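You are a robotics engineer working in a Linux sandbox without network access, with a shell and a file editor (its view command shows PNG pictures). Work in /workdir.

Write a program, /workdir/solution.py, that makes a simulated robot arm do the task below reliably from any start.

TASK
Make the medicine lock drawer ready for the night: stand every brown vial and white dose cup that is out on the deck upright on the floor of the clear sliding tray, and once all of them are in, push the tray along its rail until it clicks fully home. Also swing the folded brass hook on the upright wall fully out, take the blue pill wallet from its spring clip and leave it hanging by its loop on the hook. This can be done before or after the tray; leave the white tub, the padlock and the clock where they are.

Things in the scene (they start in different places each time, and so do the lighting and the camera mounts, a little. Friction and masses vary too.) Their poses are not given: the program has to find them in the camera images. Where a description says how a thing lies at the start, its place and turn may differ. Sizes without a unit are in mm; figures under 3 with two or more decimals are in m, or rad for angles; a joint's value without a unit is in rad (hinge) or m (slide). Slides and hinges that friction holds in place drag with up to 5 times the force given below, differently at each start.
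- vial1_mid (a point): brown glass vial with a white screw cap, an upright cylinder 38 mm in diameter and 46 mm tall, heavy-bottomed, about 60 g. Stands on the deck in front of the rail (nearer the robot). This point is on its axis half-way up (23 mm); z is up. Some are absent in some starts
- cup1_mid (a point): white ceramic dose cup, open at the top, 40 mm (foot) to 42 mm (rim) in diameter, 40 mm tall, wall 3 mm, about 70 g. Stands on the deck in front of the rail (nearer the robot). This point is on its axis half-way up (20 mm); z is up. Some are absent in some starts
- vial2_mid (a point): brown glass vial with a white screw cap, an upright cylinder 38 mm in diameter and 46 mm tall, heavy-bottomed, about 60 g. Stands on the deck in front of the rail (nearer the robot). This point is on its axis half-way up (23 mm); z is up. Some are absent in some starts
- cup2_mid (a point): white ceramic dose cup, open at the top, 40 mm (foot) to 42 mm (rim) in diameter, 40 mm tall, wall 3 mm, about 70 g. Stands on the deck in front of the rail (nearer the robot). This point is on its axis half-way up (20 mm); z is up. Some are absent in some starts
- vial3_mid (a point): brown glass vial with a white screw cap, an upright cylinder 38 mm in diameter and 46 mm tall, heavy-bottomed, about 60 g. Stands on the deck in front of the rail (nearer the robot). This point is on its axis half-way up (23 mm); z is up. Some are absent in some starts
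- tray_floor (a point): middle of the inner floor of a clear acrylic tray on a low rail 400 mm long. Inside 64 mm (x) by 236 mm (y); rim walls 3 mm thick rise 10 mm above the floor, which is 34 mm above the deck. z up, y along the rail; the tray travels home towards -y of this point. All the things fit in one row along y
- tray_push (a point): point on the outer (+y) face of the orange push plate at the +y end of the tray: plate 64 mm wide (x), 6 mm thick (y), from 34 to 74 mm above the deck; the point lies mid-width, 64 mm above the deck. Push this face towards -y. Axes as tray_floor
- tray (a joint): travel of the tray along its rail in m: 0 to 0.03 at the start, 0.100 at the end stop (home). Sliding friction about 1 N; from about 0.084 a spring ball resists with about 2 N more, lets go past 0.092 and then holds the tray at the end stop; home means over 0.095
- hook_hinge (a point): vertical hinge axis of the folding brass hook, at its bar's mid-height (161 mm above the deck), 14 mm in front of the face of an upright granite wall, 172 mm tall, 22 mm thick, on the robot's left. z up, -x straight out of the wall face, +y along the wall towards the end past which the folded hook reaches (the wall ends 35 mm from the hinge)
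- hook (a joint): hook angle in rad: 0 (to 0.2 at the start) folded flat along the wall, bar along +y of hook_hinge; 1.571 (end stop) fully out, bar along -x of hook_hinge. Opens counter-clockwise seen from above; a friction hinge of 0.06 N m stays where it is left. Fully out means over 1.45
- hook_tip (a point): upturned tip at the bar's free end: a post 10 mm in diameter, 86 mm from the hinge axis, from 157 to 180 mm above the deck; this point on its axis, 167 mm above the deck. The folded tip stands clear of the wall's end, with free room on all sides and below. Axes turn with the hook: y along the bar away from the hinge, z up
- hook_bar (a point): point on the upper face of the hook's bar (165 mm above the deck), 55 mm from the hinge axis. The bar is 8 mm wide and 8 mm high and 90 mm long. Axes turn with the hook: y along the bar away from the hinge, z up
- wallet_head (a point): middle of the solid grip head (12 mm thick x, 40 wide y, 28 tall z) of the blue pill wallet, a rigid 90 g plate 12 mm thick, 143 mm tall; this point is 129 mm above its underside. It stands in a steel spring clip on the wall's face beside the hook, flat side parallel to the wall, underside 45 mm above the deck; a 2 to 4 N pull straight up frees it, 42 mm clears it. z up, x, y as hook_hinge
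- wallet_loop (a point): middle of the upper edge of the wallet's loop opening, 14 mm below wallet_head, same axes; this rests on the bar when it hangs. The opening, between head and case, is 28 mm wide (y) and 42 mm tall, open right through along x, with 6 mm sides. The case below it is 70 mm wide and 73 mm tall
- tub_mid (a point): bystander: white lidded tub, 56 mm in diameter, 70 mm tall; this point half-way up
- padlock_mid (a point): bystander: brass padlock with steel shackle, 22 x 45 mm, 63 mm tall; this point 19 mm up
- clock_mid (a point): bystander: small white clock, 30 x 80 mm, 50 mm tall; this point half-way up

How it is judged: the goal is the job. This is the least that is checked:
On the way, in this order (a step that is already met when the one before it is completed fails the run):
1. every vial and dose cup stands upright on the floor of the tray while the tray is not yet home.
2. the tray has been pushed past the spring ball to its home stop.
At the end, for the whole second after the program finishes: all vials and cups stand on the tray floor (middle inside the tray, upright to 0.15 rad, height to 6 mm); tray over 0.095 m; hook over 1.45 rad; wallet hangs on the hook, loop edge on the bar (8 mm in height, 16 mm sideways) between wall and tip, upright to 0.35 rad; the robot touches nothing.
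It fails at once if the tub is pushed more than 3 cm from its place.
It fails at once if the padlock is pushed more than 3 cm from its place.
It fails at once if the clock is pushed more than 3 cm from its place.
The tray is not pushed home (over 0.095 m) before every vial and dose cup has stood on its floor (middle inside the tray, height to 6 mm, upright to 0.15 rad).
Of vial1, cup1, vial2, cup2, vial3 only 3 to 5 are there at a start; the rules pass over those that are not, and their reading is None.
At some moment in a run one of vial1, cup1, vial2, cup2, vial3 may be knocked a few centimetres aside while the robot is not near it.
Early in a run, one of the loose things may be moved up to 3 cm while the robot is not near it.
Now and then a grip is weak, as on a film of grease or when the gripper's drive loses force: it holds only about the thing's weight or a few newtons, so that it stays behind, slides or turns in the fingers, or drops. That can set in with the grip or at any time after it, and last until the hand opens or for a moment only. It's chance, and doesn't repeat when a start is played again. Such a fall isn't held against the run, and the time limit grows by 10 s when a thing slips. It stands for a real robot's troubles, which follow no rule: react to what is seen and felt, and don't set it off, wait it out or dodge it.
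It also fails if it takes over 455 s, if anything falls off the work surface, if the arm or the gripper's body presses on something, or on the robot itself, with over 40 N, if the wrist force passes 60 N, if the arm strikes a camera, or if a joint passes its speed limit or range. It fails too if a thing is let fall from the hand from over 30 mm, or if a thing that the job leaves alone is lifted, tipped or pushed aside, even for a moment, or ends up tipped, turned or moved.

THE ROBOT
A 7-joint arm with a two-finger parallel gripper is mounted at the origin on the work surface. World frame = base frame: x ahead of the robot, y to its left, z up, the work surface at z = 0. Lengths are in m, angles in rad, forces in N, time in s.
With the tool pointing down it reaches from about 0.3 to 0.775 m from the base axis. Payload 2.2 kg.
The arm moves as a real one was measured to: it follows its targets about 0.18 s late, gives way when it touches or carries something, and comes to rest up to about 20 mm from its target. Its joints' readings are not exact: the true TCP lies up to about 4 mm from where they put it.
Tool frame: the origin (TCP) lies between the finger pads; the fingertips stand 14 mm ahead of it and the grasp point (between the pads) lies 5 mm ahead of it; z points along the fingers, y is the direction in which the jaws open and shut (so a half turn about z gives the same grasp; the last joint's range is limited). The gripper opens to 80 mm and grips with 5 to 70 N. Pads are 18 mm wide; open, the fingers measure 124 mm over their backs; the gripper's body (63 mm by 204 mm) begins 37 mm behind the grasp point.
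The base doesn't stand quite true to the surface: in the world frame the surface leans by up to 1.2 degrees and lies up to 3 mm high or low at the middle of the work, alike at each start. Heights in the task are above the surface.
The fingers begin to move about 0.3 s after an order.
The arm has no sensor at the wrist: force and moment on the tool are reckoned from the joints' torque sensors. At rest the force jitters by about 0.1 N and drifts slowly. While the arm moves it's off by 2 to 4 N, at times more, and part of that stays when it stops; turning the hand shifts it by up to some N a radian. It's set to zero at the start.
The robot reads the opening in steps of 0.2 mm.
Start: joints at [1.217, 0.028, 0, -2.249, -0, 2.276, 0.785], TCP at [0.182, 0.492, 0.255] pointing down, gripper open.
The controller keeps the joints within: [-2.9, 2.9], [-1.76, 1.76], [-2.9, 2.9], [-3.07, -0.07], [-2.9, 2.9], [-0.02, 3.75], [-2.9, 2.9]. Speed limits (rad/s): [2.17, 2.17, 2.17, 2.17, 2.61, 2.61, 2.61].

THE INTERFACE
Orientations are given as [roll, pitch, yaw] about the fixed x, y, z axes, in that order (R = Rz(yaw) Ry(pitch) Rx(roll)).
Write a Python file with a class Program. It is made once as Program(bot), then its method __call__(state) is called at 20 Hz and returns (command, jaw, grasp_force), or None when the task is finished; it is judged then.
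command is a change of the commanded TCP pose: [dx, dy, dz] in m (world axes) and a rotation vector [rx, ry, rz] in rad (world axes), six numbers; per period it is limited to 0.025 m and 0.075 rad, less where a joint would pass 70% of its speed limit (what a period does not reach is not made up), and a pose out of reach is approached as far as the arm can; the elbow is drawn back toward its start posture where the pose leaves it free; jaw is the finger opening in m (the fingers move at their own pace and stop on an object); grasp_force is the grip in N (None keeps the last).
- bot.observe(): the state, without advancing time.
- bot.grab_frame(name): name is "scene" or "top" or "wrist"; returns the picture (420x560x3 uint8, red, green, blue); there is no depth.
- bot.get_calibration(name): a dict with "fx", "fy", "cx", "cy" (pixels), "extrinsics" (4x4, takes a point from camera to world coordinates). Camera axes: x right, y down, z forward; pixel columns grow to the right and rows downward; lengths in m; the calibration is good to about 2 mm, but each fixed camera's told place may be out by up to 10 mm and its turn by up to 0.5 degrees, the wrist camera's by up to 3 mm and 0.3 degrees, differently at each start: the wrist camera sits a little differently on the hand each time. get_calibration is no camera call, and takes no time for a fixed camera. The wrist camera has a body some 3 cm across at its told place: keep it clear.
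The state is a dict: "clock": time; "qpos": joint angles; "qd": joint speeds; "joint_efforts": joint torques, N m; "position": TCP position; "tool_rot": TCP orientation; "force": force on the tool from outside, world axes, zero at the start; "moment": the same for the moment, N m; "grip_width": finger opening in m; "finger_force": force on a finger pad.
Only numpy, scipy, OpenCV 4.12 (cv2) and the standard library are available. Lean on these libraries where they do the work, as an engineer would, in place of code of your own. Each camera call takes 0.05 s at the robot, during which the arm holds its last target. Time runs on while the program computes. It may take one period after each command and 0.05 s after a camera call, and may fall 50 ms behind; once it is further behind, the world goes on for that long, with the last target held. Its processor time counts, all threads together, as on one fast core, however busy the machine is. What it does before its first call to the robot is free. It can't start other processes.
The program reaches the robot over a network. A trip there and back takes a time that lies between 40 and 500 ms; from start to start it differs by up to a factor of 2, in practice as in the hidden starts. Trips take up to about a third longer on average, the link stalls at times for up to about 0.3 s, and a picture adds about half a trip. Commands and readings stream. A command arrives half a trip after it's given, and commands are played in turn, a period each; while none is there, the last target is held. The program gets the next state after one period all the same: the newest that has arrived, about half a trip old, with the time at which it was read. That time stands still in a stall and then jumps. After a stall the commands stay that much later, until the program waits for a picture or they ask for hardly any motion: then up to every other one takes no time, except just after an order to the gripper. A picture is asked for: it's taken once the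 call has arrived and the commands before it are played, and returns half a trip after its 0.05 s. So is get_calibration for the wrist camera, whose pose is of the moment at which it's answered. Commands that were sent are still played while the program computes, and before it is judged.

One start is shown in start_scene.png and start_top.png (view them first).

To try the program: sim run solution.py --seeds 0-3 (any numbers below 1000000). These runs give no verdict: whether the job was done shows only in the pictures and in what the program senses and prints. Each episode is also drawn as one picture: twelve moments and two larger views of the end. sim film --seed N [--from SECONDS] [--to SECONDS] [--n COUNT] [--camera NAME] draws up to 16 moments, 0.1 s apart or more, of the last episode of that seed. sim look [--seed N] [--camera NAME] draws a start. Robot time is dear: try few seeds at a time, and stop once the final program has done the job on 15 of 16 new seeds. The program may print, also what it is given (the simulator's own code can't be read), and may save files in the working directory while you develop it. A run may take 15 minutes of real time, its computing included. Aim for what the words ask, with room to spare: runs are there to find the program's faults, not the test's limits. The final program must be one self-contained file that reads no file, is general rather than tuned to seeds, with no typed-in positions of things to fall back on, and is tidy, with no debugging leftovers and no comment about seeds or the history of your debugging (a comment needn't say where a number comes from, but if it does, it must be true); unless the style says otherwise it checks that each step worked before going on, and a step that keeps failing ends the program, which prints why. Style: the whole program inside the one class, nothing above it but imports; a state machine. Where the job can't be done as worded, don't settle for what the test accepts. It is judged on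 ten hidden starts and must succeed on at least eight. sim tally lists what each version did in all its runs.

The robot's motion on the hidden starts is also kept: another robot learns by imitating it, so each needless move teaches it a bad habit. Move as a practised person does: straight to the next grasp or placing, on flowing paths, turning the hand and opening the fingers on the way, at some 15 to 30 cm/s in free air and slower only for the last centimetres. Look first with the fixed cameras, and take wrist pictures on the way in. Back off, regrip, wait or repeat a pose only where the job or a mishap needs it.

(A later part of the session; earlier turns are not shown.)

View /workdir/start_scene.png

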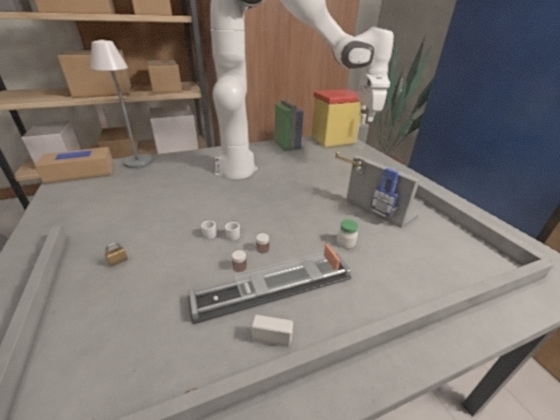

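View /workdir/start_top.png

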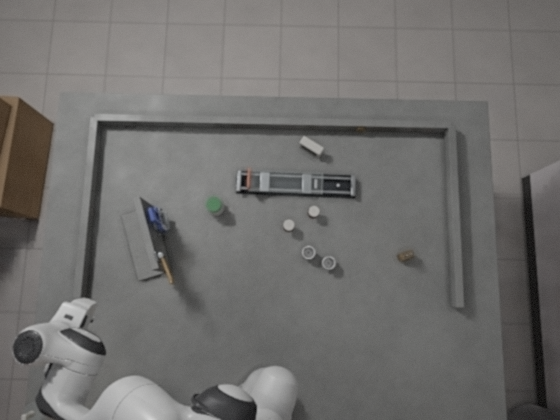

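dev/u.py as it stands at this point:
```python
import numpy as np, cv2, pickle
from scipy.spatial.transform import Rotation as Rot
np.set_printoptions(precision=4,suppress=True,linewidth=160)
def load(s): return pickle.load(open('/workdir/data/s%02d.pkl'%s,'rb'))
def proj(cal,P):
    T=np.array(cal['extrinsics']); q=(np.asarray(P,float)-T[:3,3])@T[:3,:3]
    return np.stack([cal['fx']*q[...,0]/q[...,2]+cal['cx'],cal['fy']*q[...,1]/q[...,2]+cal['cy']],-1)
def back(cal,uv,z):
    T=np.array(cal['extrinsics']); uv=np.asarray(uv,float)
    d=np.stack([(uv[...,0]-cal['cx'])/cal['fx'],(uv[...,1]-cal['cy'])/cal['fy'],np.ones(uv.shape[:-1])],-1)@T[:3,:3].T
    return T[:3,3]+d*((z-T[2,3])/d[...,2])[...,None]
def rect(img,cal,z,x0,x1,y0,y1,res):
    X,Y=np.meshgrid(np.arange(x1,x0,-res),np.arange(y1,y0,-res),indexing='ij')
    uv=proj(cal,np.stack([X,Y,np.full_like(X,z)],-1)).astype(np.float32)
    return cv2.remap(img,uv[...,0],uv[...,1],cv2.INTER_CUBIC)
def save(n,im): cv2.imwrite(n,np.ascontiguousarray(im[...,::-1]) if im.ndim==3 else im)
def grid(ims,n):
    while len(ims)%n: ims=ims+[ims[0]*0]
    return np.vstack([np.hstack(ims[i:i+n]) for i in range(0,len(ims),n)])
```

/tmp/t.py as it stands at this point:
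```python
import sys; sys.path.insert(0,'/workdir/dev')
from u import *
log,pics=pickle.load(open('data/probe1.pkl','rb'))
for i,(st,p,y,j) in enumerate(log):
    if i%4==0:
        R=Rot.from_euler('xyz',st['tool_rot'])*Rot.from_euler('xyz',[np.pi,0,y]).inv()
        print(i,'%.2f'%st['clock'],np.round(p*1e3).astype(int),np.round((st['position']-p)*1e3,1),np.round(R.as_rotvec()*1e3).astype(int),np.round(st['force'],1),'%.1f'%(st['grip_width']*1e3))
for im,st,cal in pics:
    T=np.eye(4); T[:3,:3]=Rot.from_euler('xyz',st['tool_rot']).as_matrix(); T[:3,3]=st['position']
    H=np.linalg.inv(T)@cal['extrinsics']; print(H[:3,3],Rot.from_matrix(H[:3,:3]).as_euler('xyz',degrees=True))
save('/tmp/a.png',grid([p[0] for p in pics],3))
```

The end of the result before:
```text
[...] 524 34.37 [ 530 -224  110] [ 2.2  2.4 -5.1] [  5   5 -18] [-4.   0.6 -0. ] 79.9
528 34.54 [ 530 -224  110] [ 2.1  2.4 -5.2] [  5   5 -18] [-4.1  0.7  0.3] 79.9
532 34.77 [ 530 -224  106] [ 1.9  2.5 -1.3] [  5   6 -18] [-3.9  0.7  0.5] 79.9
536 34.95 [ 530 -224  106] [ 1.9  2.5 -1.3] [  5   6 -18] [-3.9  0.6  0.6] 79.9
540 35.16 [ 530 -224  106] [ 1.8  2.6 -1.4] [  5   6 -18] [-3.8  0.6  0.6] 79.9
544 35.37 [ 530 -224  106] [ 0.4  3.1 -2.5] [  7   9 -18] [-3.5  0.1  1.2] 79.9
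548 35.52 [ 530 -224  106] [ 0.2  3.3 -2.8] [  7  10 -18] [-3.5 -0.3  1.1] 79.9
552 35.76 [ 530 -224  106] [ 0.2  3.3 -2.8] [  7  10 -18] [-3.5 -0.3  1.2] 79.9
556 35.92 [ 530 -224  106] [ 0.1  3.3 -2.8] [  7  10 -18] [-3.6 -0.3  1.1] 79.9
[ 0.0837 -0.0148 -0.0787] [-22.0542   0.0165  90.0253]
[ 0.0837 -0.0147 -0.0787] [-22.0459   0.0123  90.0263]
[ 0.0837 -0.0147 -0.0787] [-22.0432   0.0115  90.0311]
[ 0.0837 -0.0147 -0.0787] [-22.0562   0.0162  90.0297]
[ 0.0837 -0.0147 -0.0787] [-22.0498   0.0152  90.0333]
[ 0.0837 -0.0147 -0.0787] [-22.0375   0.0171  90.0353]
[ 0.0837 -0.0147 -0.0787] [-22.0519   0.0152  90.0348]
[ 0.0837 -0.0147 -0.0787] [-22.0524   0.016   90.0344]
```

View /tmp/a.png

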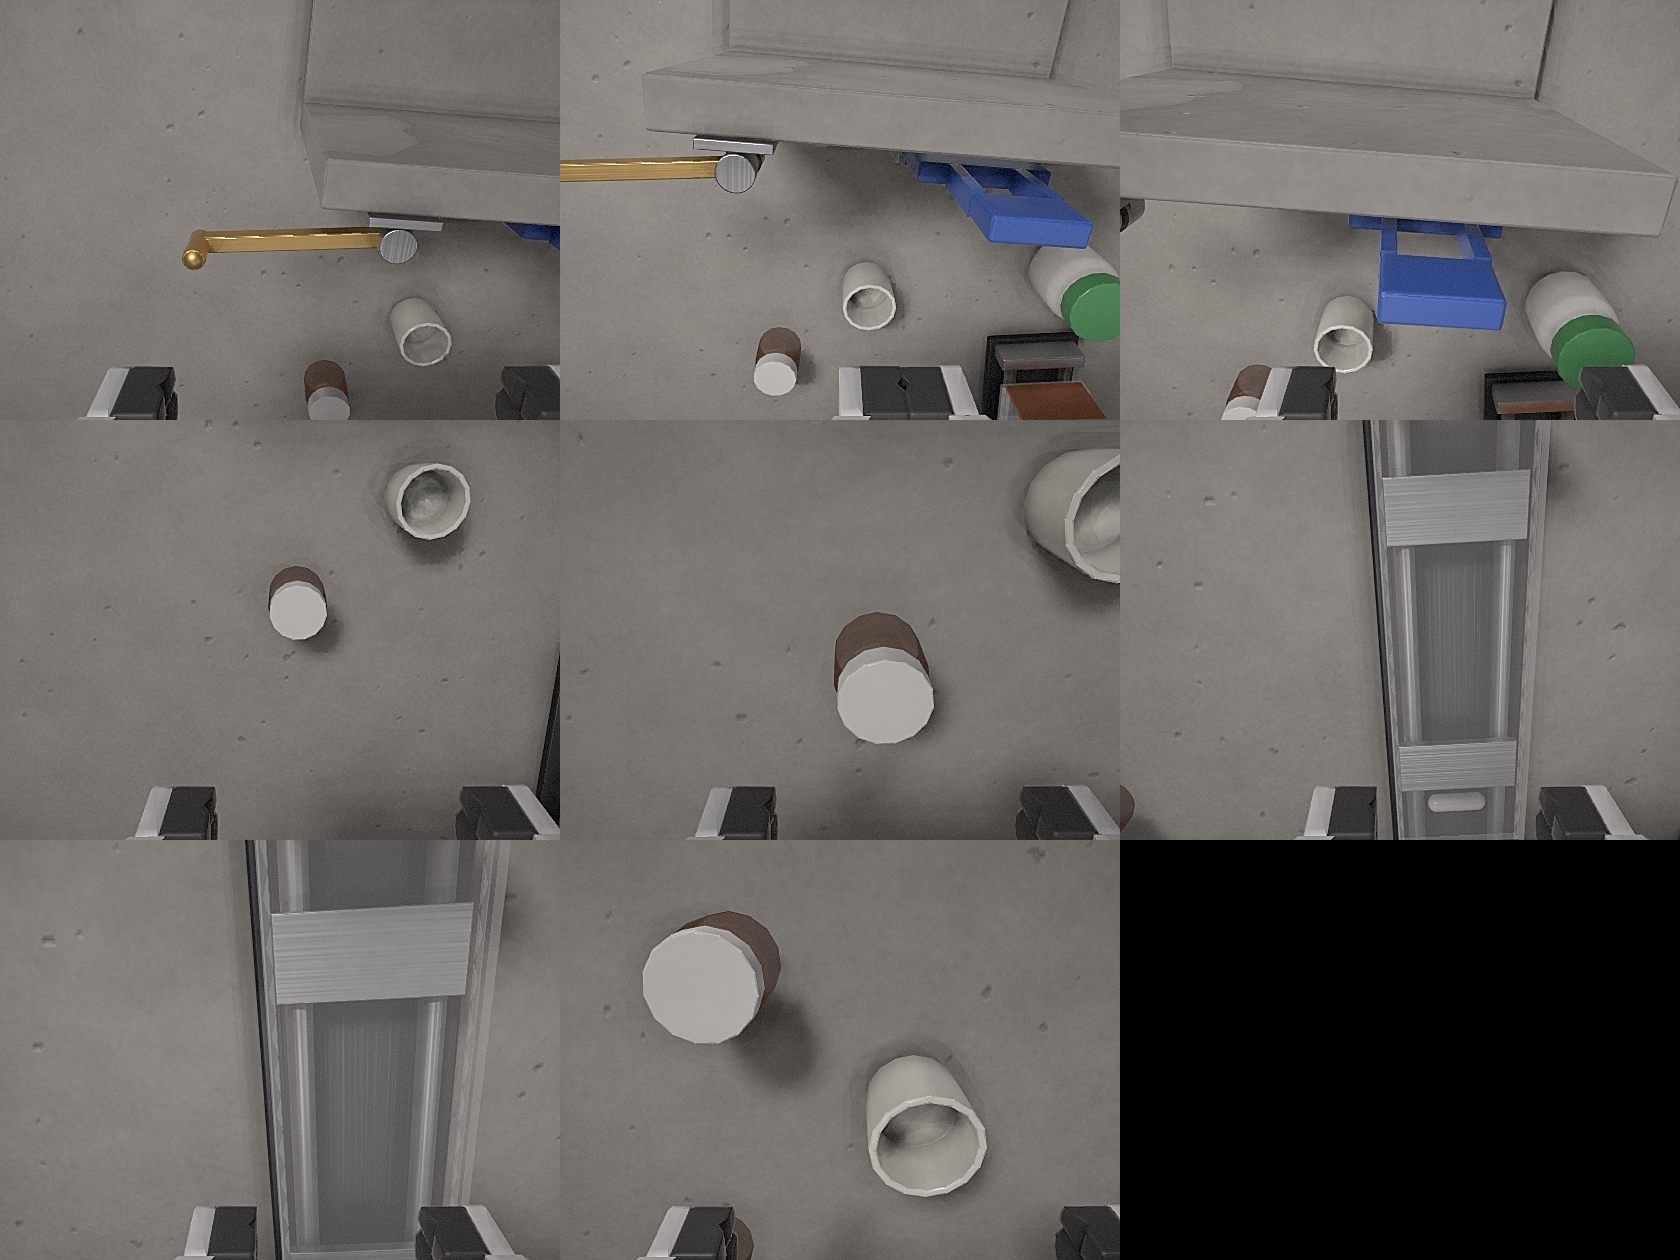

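```bash
cd /workdir; cat >> dev/u.py <<'E'
DH=[(0,.333,0),(0,0,-np.pi/2),(0,.316,np.pi/2),(.0825,0,np.pi/2),(-.0825,.384,-np.pi/2),(0,0,np.pi/2),(.088,0,np.pi/2)]
def fk(q,L=0.2104):
    T=np.eye(4); Z=[];O=[]
    for (a,d,al),t in zip(DH,q):
        ca,sa,c,s=np.cos(al),np.sin(al),np.cos(t),np.sin(t)
        T=T@np.array([[c,-s,0,a],[s*ca,c*ca,-sa,-sa*d],[s*sa,c*sa,ca,ca*d],[0,0,0,1]]); Z.append(T[:3,2]);O.append(T[:3,3])
    p=T[:3,3]+L*T[:3,2]; R=T[:3,:3]@Rot.from_euler('z',-np.pi/4).as_matrix()
    Z=np.array(Z);O=np.array(O)
    return p,R,np.vstack([np.cross(Z,p-O).T,Z.T])
E
cat > /tmp/t.py <<'E'
import sys; sys.path.insert(0,'/workdir/dev')
from u import *
log,pics=pickle.load(open('data/probe1.pkl','rb'))
for i in (0,100,300):
    st=log[i][0]; p,R,J=fk(st['qpos']); print(p-st['position'],(Rot.from_matrix(R)*Rot.from_euler('xyz',st['tool_rot']).inv()).as_rotvec())
print(fk([1.217, 0.028, 0, -2.249, -0, 2.276, 0.785])[0])
q0=np.array([1.217, 0.028, 0, -2.249, -0, 2.276, 0.785]); q=q0.copy(); Q=[]
for st,p,y,j in log:
    for k in range(3):
        pp,R,J=fk(q); e=np.r_[p-pp,(Rot.from_euler('xyz',[np.pi,0,y])*Rot.from_matrix(R).inv()).as_rotvec()]
        Ji=np.linalg.pinv(J); q=q+Ji@e+(np.eye(7)-Ji@J)@(q0-q)*0.03
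    Q.append(q.copy())
for i in range(12,len(log),8):
    st=log[i][0]; print(i,np.round(st['qpos'],2),np.round((st['qpos']-Q[i-12])*1e3).astype(int),np.round(st['qd']*1e2).astype(int),np.round(st['joint_efforts'],1))
E
python3 /tmp/t.py
```

```text
[-0.     -0.     -0.0048] [0. 0. 0.]
[ 0.0001 -0.     -0.0048] [-0.  0.  0.]
[-0.0001 -0.     -0.0048] [0. 0. 0.]
[0.1818 0.4923 0.2497]
12 [ 1.22  0.03 -0.   -2.25  0.    2.28  0.79] [ 1 14  1 -3  0 12  3] [ 0  0 -1  0  0  0  0] [ -1.3 -30.4  -1.1  21.2   0.3   2.4  -0.3]
20 [ 1.17  0.02 -0.05 -2.26 -0.    2.28  0.65] [13 54 10 27  2 15 47] [-25  -9 -21  -9   0   0 -68] [ -3.8 -33.1  -3.3  20.9  -0.3   2.   -0.6]
28 [ 1.05 -0.02 -0.15 -2.3  -0.    2.28  0.32] [-9 48 29 15 16 33 46] [-33  -7 -26  -2   0   0 -91] [ -2.6 -30.4  -2.1  21.4  -0.7   1.5  -0.6]
36 [ 0.93 -0.03 -0.24 -2.29  0.    2.27 -0.02] [-45  14  53 -31  15  54  29] [-26   0 -13   9   0  -6 -63] [ -2.  -28.9  -1.4  24.5  -0.5   2.   -0.5]
44 [ 0.86 -0.02 -0.25 -2.26 -0.    2.25 -0.15] [-67  -8  68 -41   6  50  22] [-2  2  0  2  0 -1 -5] [ -2.3 -28.6  -0.4  24.7  -0.4   2.   -0.6]
52 [ 0.84 -0.02 -0.23 -2.26 -0.    2.25 -0.15] [-83  -3  88 -39   6  50  20] [-8  0  7  0  0  0  0] [ -2.8 -29.3  -0.8  25.1  -0.3   2.1  -0.5]
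60 [ 0.79 -0.02 -0.17 -2.26  0.    2.25 -0.15] [-134   -3  139  -39    6   50   20] [0 0 0 0 0 0 0] [ -2.7 -29.6  -0.8  25.   -0.2   2.   -0.5]
68 [ 0.78 -0.02 -0.17 -2.25  0.    2.25 -0.15] [-137   -3  141  -38    6   50   19] [-6  4  1  6  0  0 -6] [ -3.7 -29.2  -1.7  25.2  -0.2   2.   -0.6]
76 [ 0.71  0.05 -0.17 -2.16  0.    2.23 -0.23] [-148  -36  166  -69  -36   58   52] [-23  30  -1  37   1  -8 -25] [ -3.8 -31.4  -3.6  26.2   0.8   2.9  -0.5]
84 [ 0.65  0.15 -0.18 -2.04  0.01  2.2  -0.3 ] [-134  -15  144  -48  -50   55   51] [-2  9  0 10  0 -3 -2] [ -2.3 -36.4  -1.7  26.3   0.8   3.   -0.4]
92 [ 0.64  0.16 -0.16 -2.03  0.01  2.2  -0.3 ] [-122   -7  134  -39  -45   51   47] [-5  0  5  0  0  0  0] [ -2.5 -36.2  -1.3  26.4   0.9   3.   -0.3]
100 [ 0.6   0.16 -0.13 -2.03  0.01  2.2  -0.3 ] [-148   -7  160  -38  -43   51   46] [0 0 0 0 0 0 0] [ -2.4 -36.4  -1.1  26.4   0.6   2.9  -0.3]
108 [ 0.6   0.16 -0.12 -2.03  0.01  2.2  -0.3 ] [-145   -8  158  -39  -43   50   46] [-4  4  3  5  0  0  0] [ -3.  -35.   -1.6  26.3   0.6   2.9  -0.4]
116 [ 0.57  0.24 -0.11 -1.95  0.01  2.2  -0.31] [-121  -56  143  -81  -78   42   72] [-9 39  3 36  1  0 -7] [ -2.9 -37.6  -1.7  25.2   1.    2.9  -0.5]
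124 [ 0.54  0.38 -0.1  -1.82  0.02  2.2  -0.33] [-89 -12 106 -47 -75  45  66] [-4 10  3 11  0  0  0] [ -2.5 -43.6  -1.6  25.3   0.9   2.8  -0.5]
132 [ 0.53  0.39 -0.09 -1.81  0.02  2.2  -0.33] [-76  -5  93 -35 -63  44  58] [-3  0  3  0  0  0  0] [ -2.5 -42.8  -1.3  25.3   0.8   2.7  -0.4]
140 [ 0.51  0.39 -0.07 -1.81  0.02  2.2  -0.33] [-84  -4 101 -35 -58  44  55] [0 0 0 0 0 0 0] [ -2.3 -42.8  -0.9  25.4   0.5   2.8  -0.3]
148 [ 0.51  0.39 -0.07 -1.81  0.02  2.2  -0.33] [-81  -2  97 -31 -55  42  54] [-2  0  0  0  0  0  0] [ -3.1 -43.5  -1.6  23.8   0.4   2.7  -0.4]
156 [ 0.46  0.31 -0.07 -1.93  0.02  2.22 -0.38] [-123   71  137   69  -42   -7   57] [-19 -44  -1 -65   0  18 -21] [ -3.4 -42.8  -3.3  21.7  -0.1   3.1  -0.5]
164 [ 0.39  0.09 -0.1  -2.23  0.02  2.3  -0.49] [-224   73  229   63   10  -10   23] [-19 -54 -11 -69  -5  15 -27] [ -2.1 -34.1  -1.9  22.3  -0.7   3.3  -0.5]
172 [ 0.33 -0.06 -0.13 -2.41 -0.    2.33 -0.56] [-333   67  342   33   76    2  -23] [ -8 -20   0 -24  -2   5  -7] [ -1.2 -28.6  -0.6  23.5  -0.7   3.8  -0.5]
180 [ 0.33 -0.08 -0.13 -2.44 -0.    2.34 -0.56] [-403   53  408   11   90   10  -37] [-1  0  2  0  0  0  0] [ -2.2 -28.1  -0.1  22.3  -0.6   3.5  -0.5]
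188 [ 0.3  -0.08 -0.1  -2.44 -0.    2.34 -0.56] [-465   56  471   11   97   10  -44] [0 0 0 0 0 0 0] [ -2.2 -28.1  -0.3  22.2  -0.4   3.5  -0.5]
196 [ 0.3  -0.08 -0.1  -2.44 -0.    2.34 -0.56] [-482   57  488   10  101   11  -46] [0 0 0 0 0 0 0] [ -2.3 -27.9  -0.3  22.1  -0.4   3.5  -0.5]
204 [ 0.29 -0.04 -0.09 -2.49 -0.    2.46 -0.57] [-496  -14  502   -3   17  -13   13] [ -2  39   3 -19   0  59  -2] [ -2.8 -23.6  -0.9  20.4   0.    3.8  -0.6]
212 [ 0.28  0.15 -0.08 -2.51 -0.    2.66 -0.57] [-392  -14  380  -10 -160    9  136] [-3 31  3  0  0 26  0] [ -1.5 -32.6   0.1  20.3   1.1   3.7  -0.4]
220 [ 0.27  0.18 -0.07 -2.51 -0.    2.68 -0.57] [-317   12  307   -9 -132   23  116] [-2  0  2  0  0  0  0] [ -1.5 -32.    0.2  20.1   1.    3.8  -0.4]
228 [ 0.25  0.18 -0.05 -2.51 -0.    2.68 -0.57] [-294   14  286   -9 -119   22  107] [0 0 0 0 0 0 0] [ -1.4 -32.    0.3  20.1   0.8   3.8  -0.4]
236 [ 0.25  0.18 -0.05 -2.51 -0.    2.68 -0.57] [-278   15  271   -9 -113   22  103] [-1  0  0  0  0  0  0] [ -1.6 -32.1   0.2  20.3   0.8   3.8  -0.4]
244 [ 0.22  0.19 -0.05 -2.46 -0.    2.66 -0.61] [-258  -28  268  -62 -132   62  128] [-23  11   0  38   0 -23 -24] [ -3.2 -30.9  -2.7  22.1   1.2   2.8  -0.5]
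252 [ 0.12  0.3  -0.07 -2.21  0.01  2.52 -0.73] [-202  -68  226 -111 -149   80  135] [-25  42  -3  83   4 -42 -29] [ -1.2 -37.6  -1.   24.5   1.5   3.3  -0.3]
260 [ 0.04  0.47 -0.07 -1.88  0.02  2.36 -0.82] [-129  -67  163 -120 -133   83  109] [-16  41   0  76   2 -36 -14] [ -2.6 -44.7  -2.8  25.5   0.9   3.4  -0.5]
268 [ 0.01  0.57 -0.07 -1.71  0.03  2.29 -0.84] [ -94  -15  115  -46 -104   54   82] [ 0  5  1  6  0 -2  0] [ -1.7 -47.3  -0.9  25.3   1.    2.8  -0.4]
276 [ 0.01  0.57 -0.07 -1.71  0.03  2.29 -0.84] [-77 -10  99 -41 -90  50  73] [-2  0  2  0  0  0  0] [ -1.4 -46.8  -0.1  25.    1.    2.6  -0.3]
284 [-0.01  0.57 -0.05 -1.71  0.03  2.29 -0.84] [-82 -10 103 -41 -84  50  70] [0 0 0 0 0 0 0] [ -1.3 -46.9   0.3  24.9   0.6   2.6  -0.3]
292 [-0.01  0.58 -0.05 -1.71  0.03  2.29 -0.84] [-80 -11 101 -39 -83  40  69] [-1  8  1  0  0  0  0] [ -1.4 -44.4   0.2  23.    0.5   2.9  -0.3]
300 [-0.01  0.63 -0.05 -1.71  0.03  2.33 -0.84] [-66 -15  83 -31 -80  11  68] [-1 18  2  0  0 18  0] [ -1.7 -46.6  -0.1  23.3   0.3   3.5  -0.3]
308 [-0.02  0.67 -0.04 -1.7   0.03  2.36 -0.84] [-49  -2  62 -30 -64  19  58] [-1 -1  1  1  0  0  0] [ -2.  -48.4  -0.3  24.2   0.1   3.8  -0.3]
316 [-0.02  0.67 -0.04 -1.7   0.03  2.36 -0.84] [-43  -1  55 -25 -55  19  52] [-1  0  1  0  0  0  0] [ -2.4 -49.1  -0.6  24.6  -0.1   3.9  -0.3]
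324 [-0.02  0.67 -0.03 -1.7   0.03  2.36 -0.84] [-43  -1  55 -25 -51  18  50] [0 0 0 0 0 0 0] [ -2.5 -49.   -0.6  24.6  -0.3   3.9  -0.3]
332 [-0.03  0.67 -0.03 -1.7   0.03  2.36 -0.84] [-42  11  55  -4 -50   9  57] [-9  0  0 -2  0  2 -7] [ -4.6 -49.3  -2.4  21.3  -0.4   3.6  -0.6]
340 [-0.12  0.62 -0.03 -1.81  0.03  2.42 -0.93] [-62  65  79  67 -64  -7  75] [-31 -26  -1 -49   0  21 -33] [ -3.6 -50.6  -2.9  21.9  -0.    3.7  -0.5]
348 [-0.25  0.51 -0.04 -2.    0.03  2.5  -1.08] [-107   54  116   54  -93   -4   92] [-28 -22  -4 -37   0  14 -31] [  0.9 -43.8   0.8  20.2   0.6   3.4  -0.4]
356 [-0.29  0.47 -0.05 -2.07  0.03  2.53 -1.13] [-106   52  154   57 -119   -6  147] [-17  -9  -3 -17   0   8 -21] [ -4.6 -44.   -4.1  21.3   0.6   4.3  -0.6]
364 [-0.34  0.45 -0.05 -2.11  0.03  2.54 -1.18] [-167   30  165   21 -128    8  108] [ 0 -1  1 -1  0  0  0] [ -0.3 -43.3  -0.   20.5   0.5   3.7  -0.5]
372 [-0.34  0.45 -0.05 -2.11  0.03  2.54 -1.18] [-173   28  175   20 -133    9  110] [0 0 0 0 0 0 0] [ -0.5 -42.8   1.2  20.3   0.4   3.8  -0.3]
380 [-0.34  0.45 -0.05 -2.11  0.03  2.54 -1.18] [-176   28  178   20 -134    9  112] [0 0 0 0 0 0 0] [ -0.4 -42.8   1.3  20.5   0.4   3.8  -0.3]
388 [-0.34  0.45 -0.05 -2.11  0.03  2.54 -1.18] [-177   24  179   13 -135   12  110] [-1  0  1  0  0  0  0] [ -0.6 -42.7   1.2  20.6   0.3   3.7  -0.2]
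396 [-0.34  0.45 -0.04 -2.11  0.03  2.54 -1.18] [-180   24  183   13 -135   12  110] [-1  0  1  0  0  0  0] [ -0.4 -42.8   1.4  20.8   0.2   3.8  -0.2]
404 [-0.35  0.45 -0.04 -2.11  0.03  2.54 -1.18] [-182   20  185    6 -134   15  109] [0 0 1 0 0 0 0] [ -0.5 -42.8   1.4  21.2   0.1   3.8  -0.1]
412 [-0.35  0.45 -0.04 -2.11  0.03  2.54 -1.18] [-185   20  187    6 -134   15  108] [-1  0  1  0  0  0  0] [ -0.6 -42.7   1.3  21.1  -0.    3.7  -0.2]
420 [-0.35  0.45 -0.03 -2.11  0.03  2.54 -1.18] [-185   11  187   -9 -133   22  105] [0 0 1 0 0 0 0] [ -0.3 -42.6   1.7  22.   -0.    3.7  -0. ]
428 [-0.35  0.45 -0.03 -2.11  0.03  2.54 -1.18] [-185   12  189   -9 -132   22  104] [-1  0  0  0  0  0  0] [ -0.4 -42.8   1.7  21.9  -0.1   3.8  -0.1]
436 [-0.36  0.45 -0.03 -2.11  0.03  2.54 -1.18] [-190   20  193    6 -133   16  107] [0 0 1 0 0 0 0] [ -1.  -42.8   0.9  21.2  -0.4   3.8  -0.2]
444 [-0.36  0.45 -0.03 -2.11  0.03  2.54 -1.18] [-192   20  195    6 -133   16  108] [-1  0  0  0  0  0  0] [ -1.3 -42.8   0.7  20.6  -0.4   3.7  -0.2]
452 [-0.36  0.45 -0.03 -2.11  0.03  2.54 -1.18] [-198   28  199   20 -135   10  111] [0 0 1 0 0 0 0] [ -1.4 -42.5   0.5  19.9  -0.5   3.6  -0.3]
460 [-0.36  0.45 -0.03 -2.11  0.02  2.54 -1.18] [-200   28  202   20 -136   10  112] [0 0 1 0 0 0 0] [ -0.9 -42.4   1.   19.7  -0.5   3.6  -0.2]
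468 [-0.36  0.44 -0.02 -2.12  0.02  2.55 -1.18] [-207   28  208   20 -136   10  106] [0 0 0 0 0 0 0] [ -0.5 -42.3   1.3  19.6  -0.3   3.5  -0. ]
476 [-0.36  0.44 -0.02 -2.12  0.02  2.55 -1.18] [-208   28  208   20 -137   10  106] [0 0 0 0 0 0 0] [ -0.5 -42.2   1.3  19.5  -0.3   3.4  -0. ]
484 [-0.37  0.44 -0.02 -2.12  0.02  2.55 -1.18] [-207   24  209   14 -139   12  113] [0 0 0 0 0 0 0] [ -1.3 -42.2   0.5  20.1  -0.5   3.6  -0.2]
492 [-0.37  0.44 -0.02 -2.12  0.02  2.55 -1.18] [-207   24  208   14 -139   12  113] [0 0 0 0 0 0 0] [ -1.6 -42.1   0.2  20.3  -0.5   3.6  -0.2]
500 [-0.37  0.44 -0.02 -2.12  0.02  2.55 -1.18] [-206   21  208    8 -141   15  119] [0 0 0 0 0 0 0] [ -1.4 -42.1   0.4  20.8  -0.5   3.9  -0.4]
508 [-0.37  0.44 -0.02 -2.12  0.02  2.55 -1.18] [-205   21  208    8 -141   15  119] [ 0 -1  0  0  0  0  0] [ -1.4 -42.6   0.4  21.1  -0.5   3.8  -0.4]
516 [-0.37  0.44 -0.02 -2.12  0.02  2.55 -1.18] [-211   22  214    9 -141   23  119] [0 0 0 0 0 0 0] [ -0.8 -42.3   1.1  21.1  -0.4   3.6  -0.3]
524 [-0.37  0.44 -0.02 -2.12  0.02  2.55 -1.18] [-214   22  216    9 -143   23  120] [0 0 0 0 0 0 0] [ -0.9 -41.9   1.1  20.8  -0.4   3.6  -0.3]
532 [-0.37  0.44 -0.02 -2.12  0.02  2.55 -1.18] [-209   14  211    8 -144   15  121] [0 0 0 0 0 0 0] [ -1.  -40.8   1.   20.2  -0.4   3.6  -0.3]
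540 [-0.37  0.44 -0.02 -2.12  0.02  2.55 -1.18] [-206   14  209    8 -143   15  120] [0 0 0 0 0 0 0] [ -1.  -40.3   1.1  20.   -0.4   3.7  -0.3]
548 [-0.37  0.44 -0.02 -2.12  0.02  2.55 -1.18] [-200    6  201    3 -142    7  119] [0 0 0 0 0 0 0] [ -0.6 -39.5   1.5  19.6  -0.3   3.6  -0.3]
556 [-0.37  0.44 -0.02 -2.12  0.02  2.55 -1.18] [-197    6  198    3 -140    6  118] [0 0 0 0 0 0 0] [ -0.6 -39.5   1.5  19.6  -0.3   3.6  -0.2]
```

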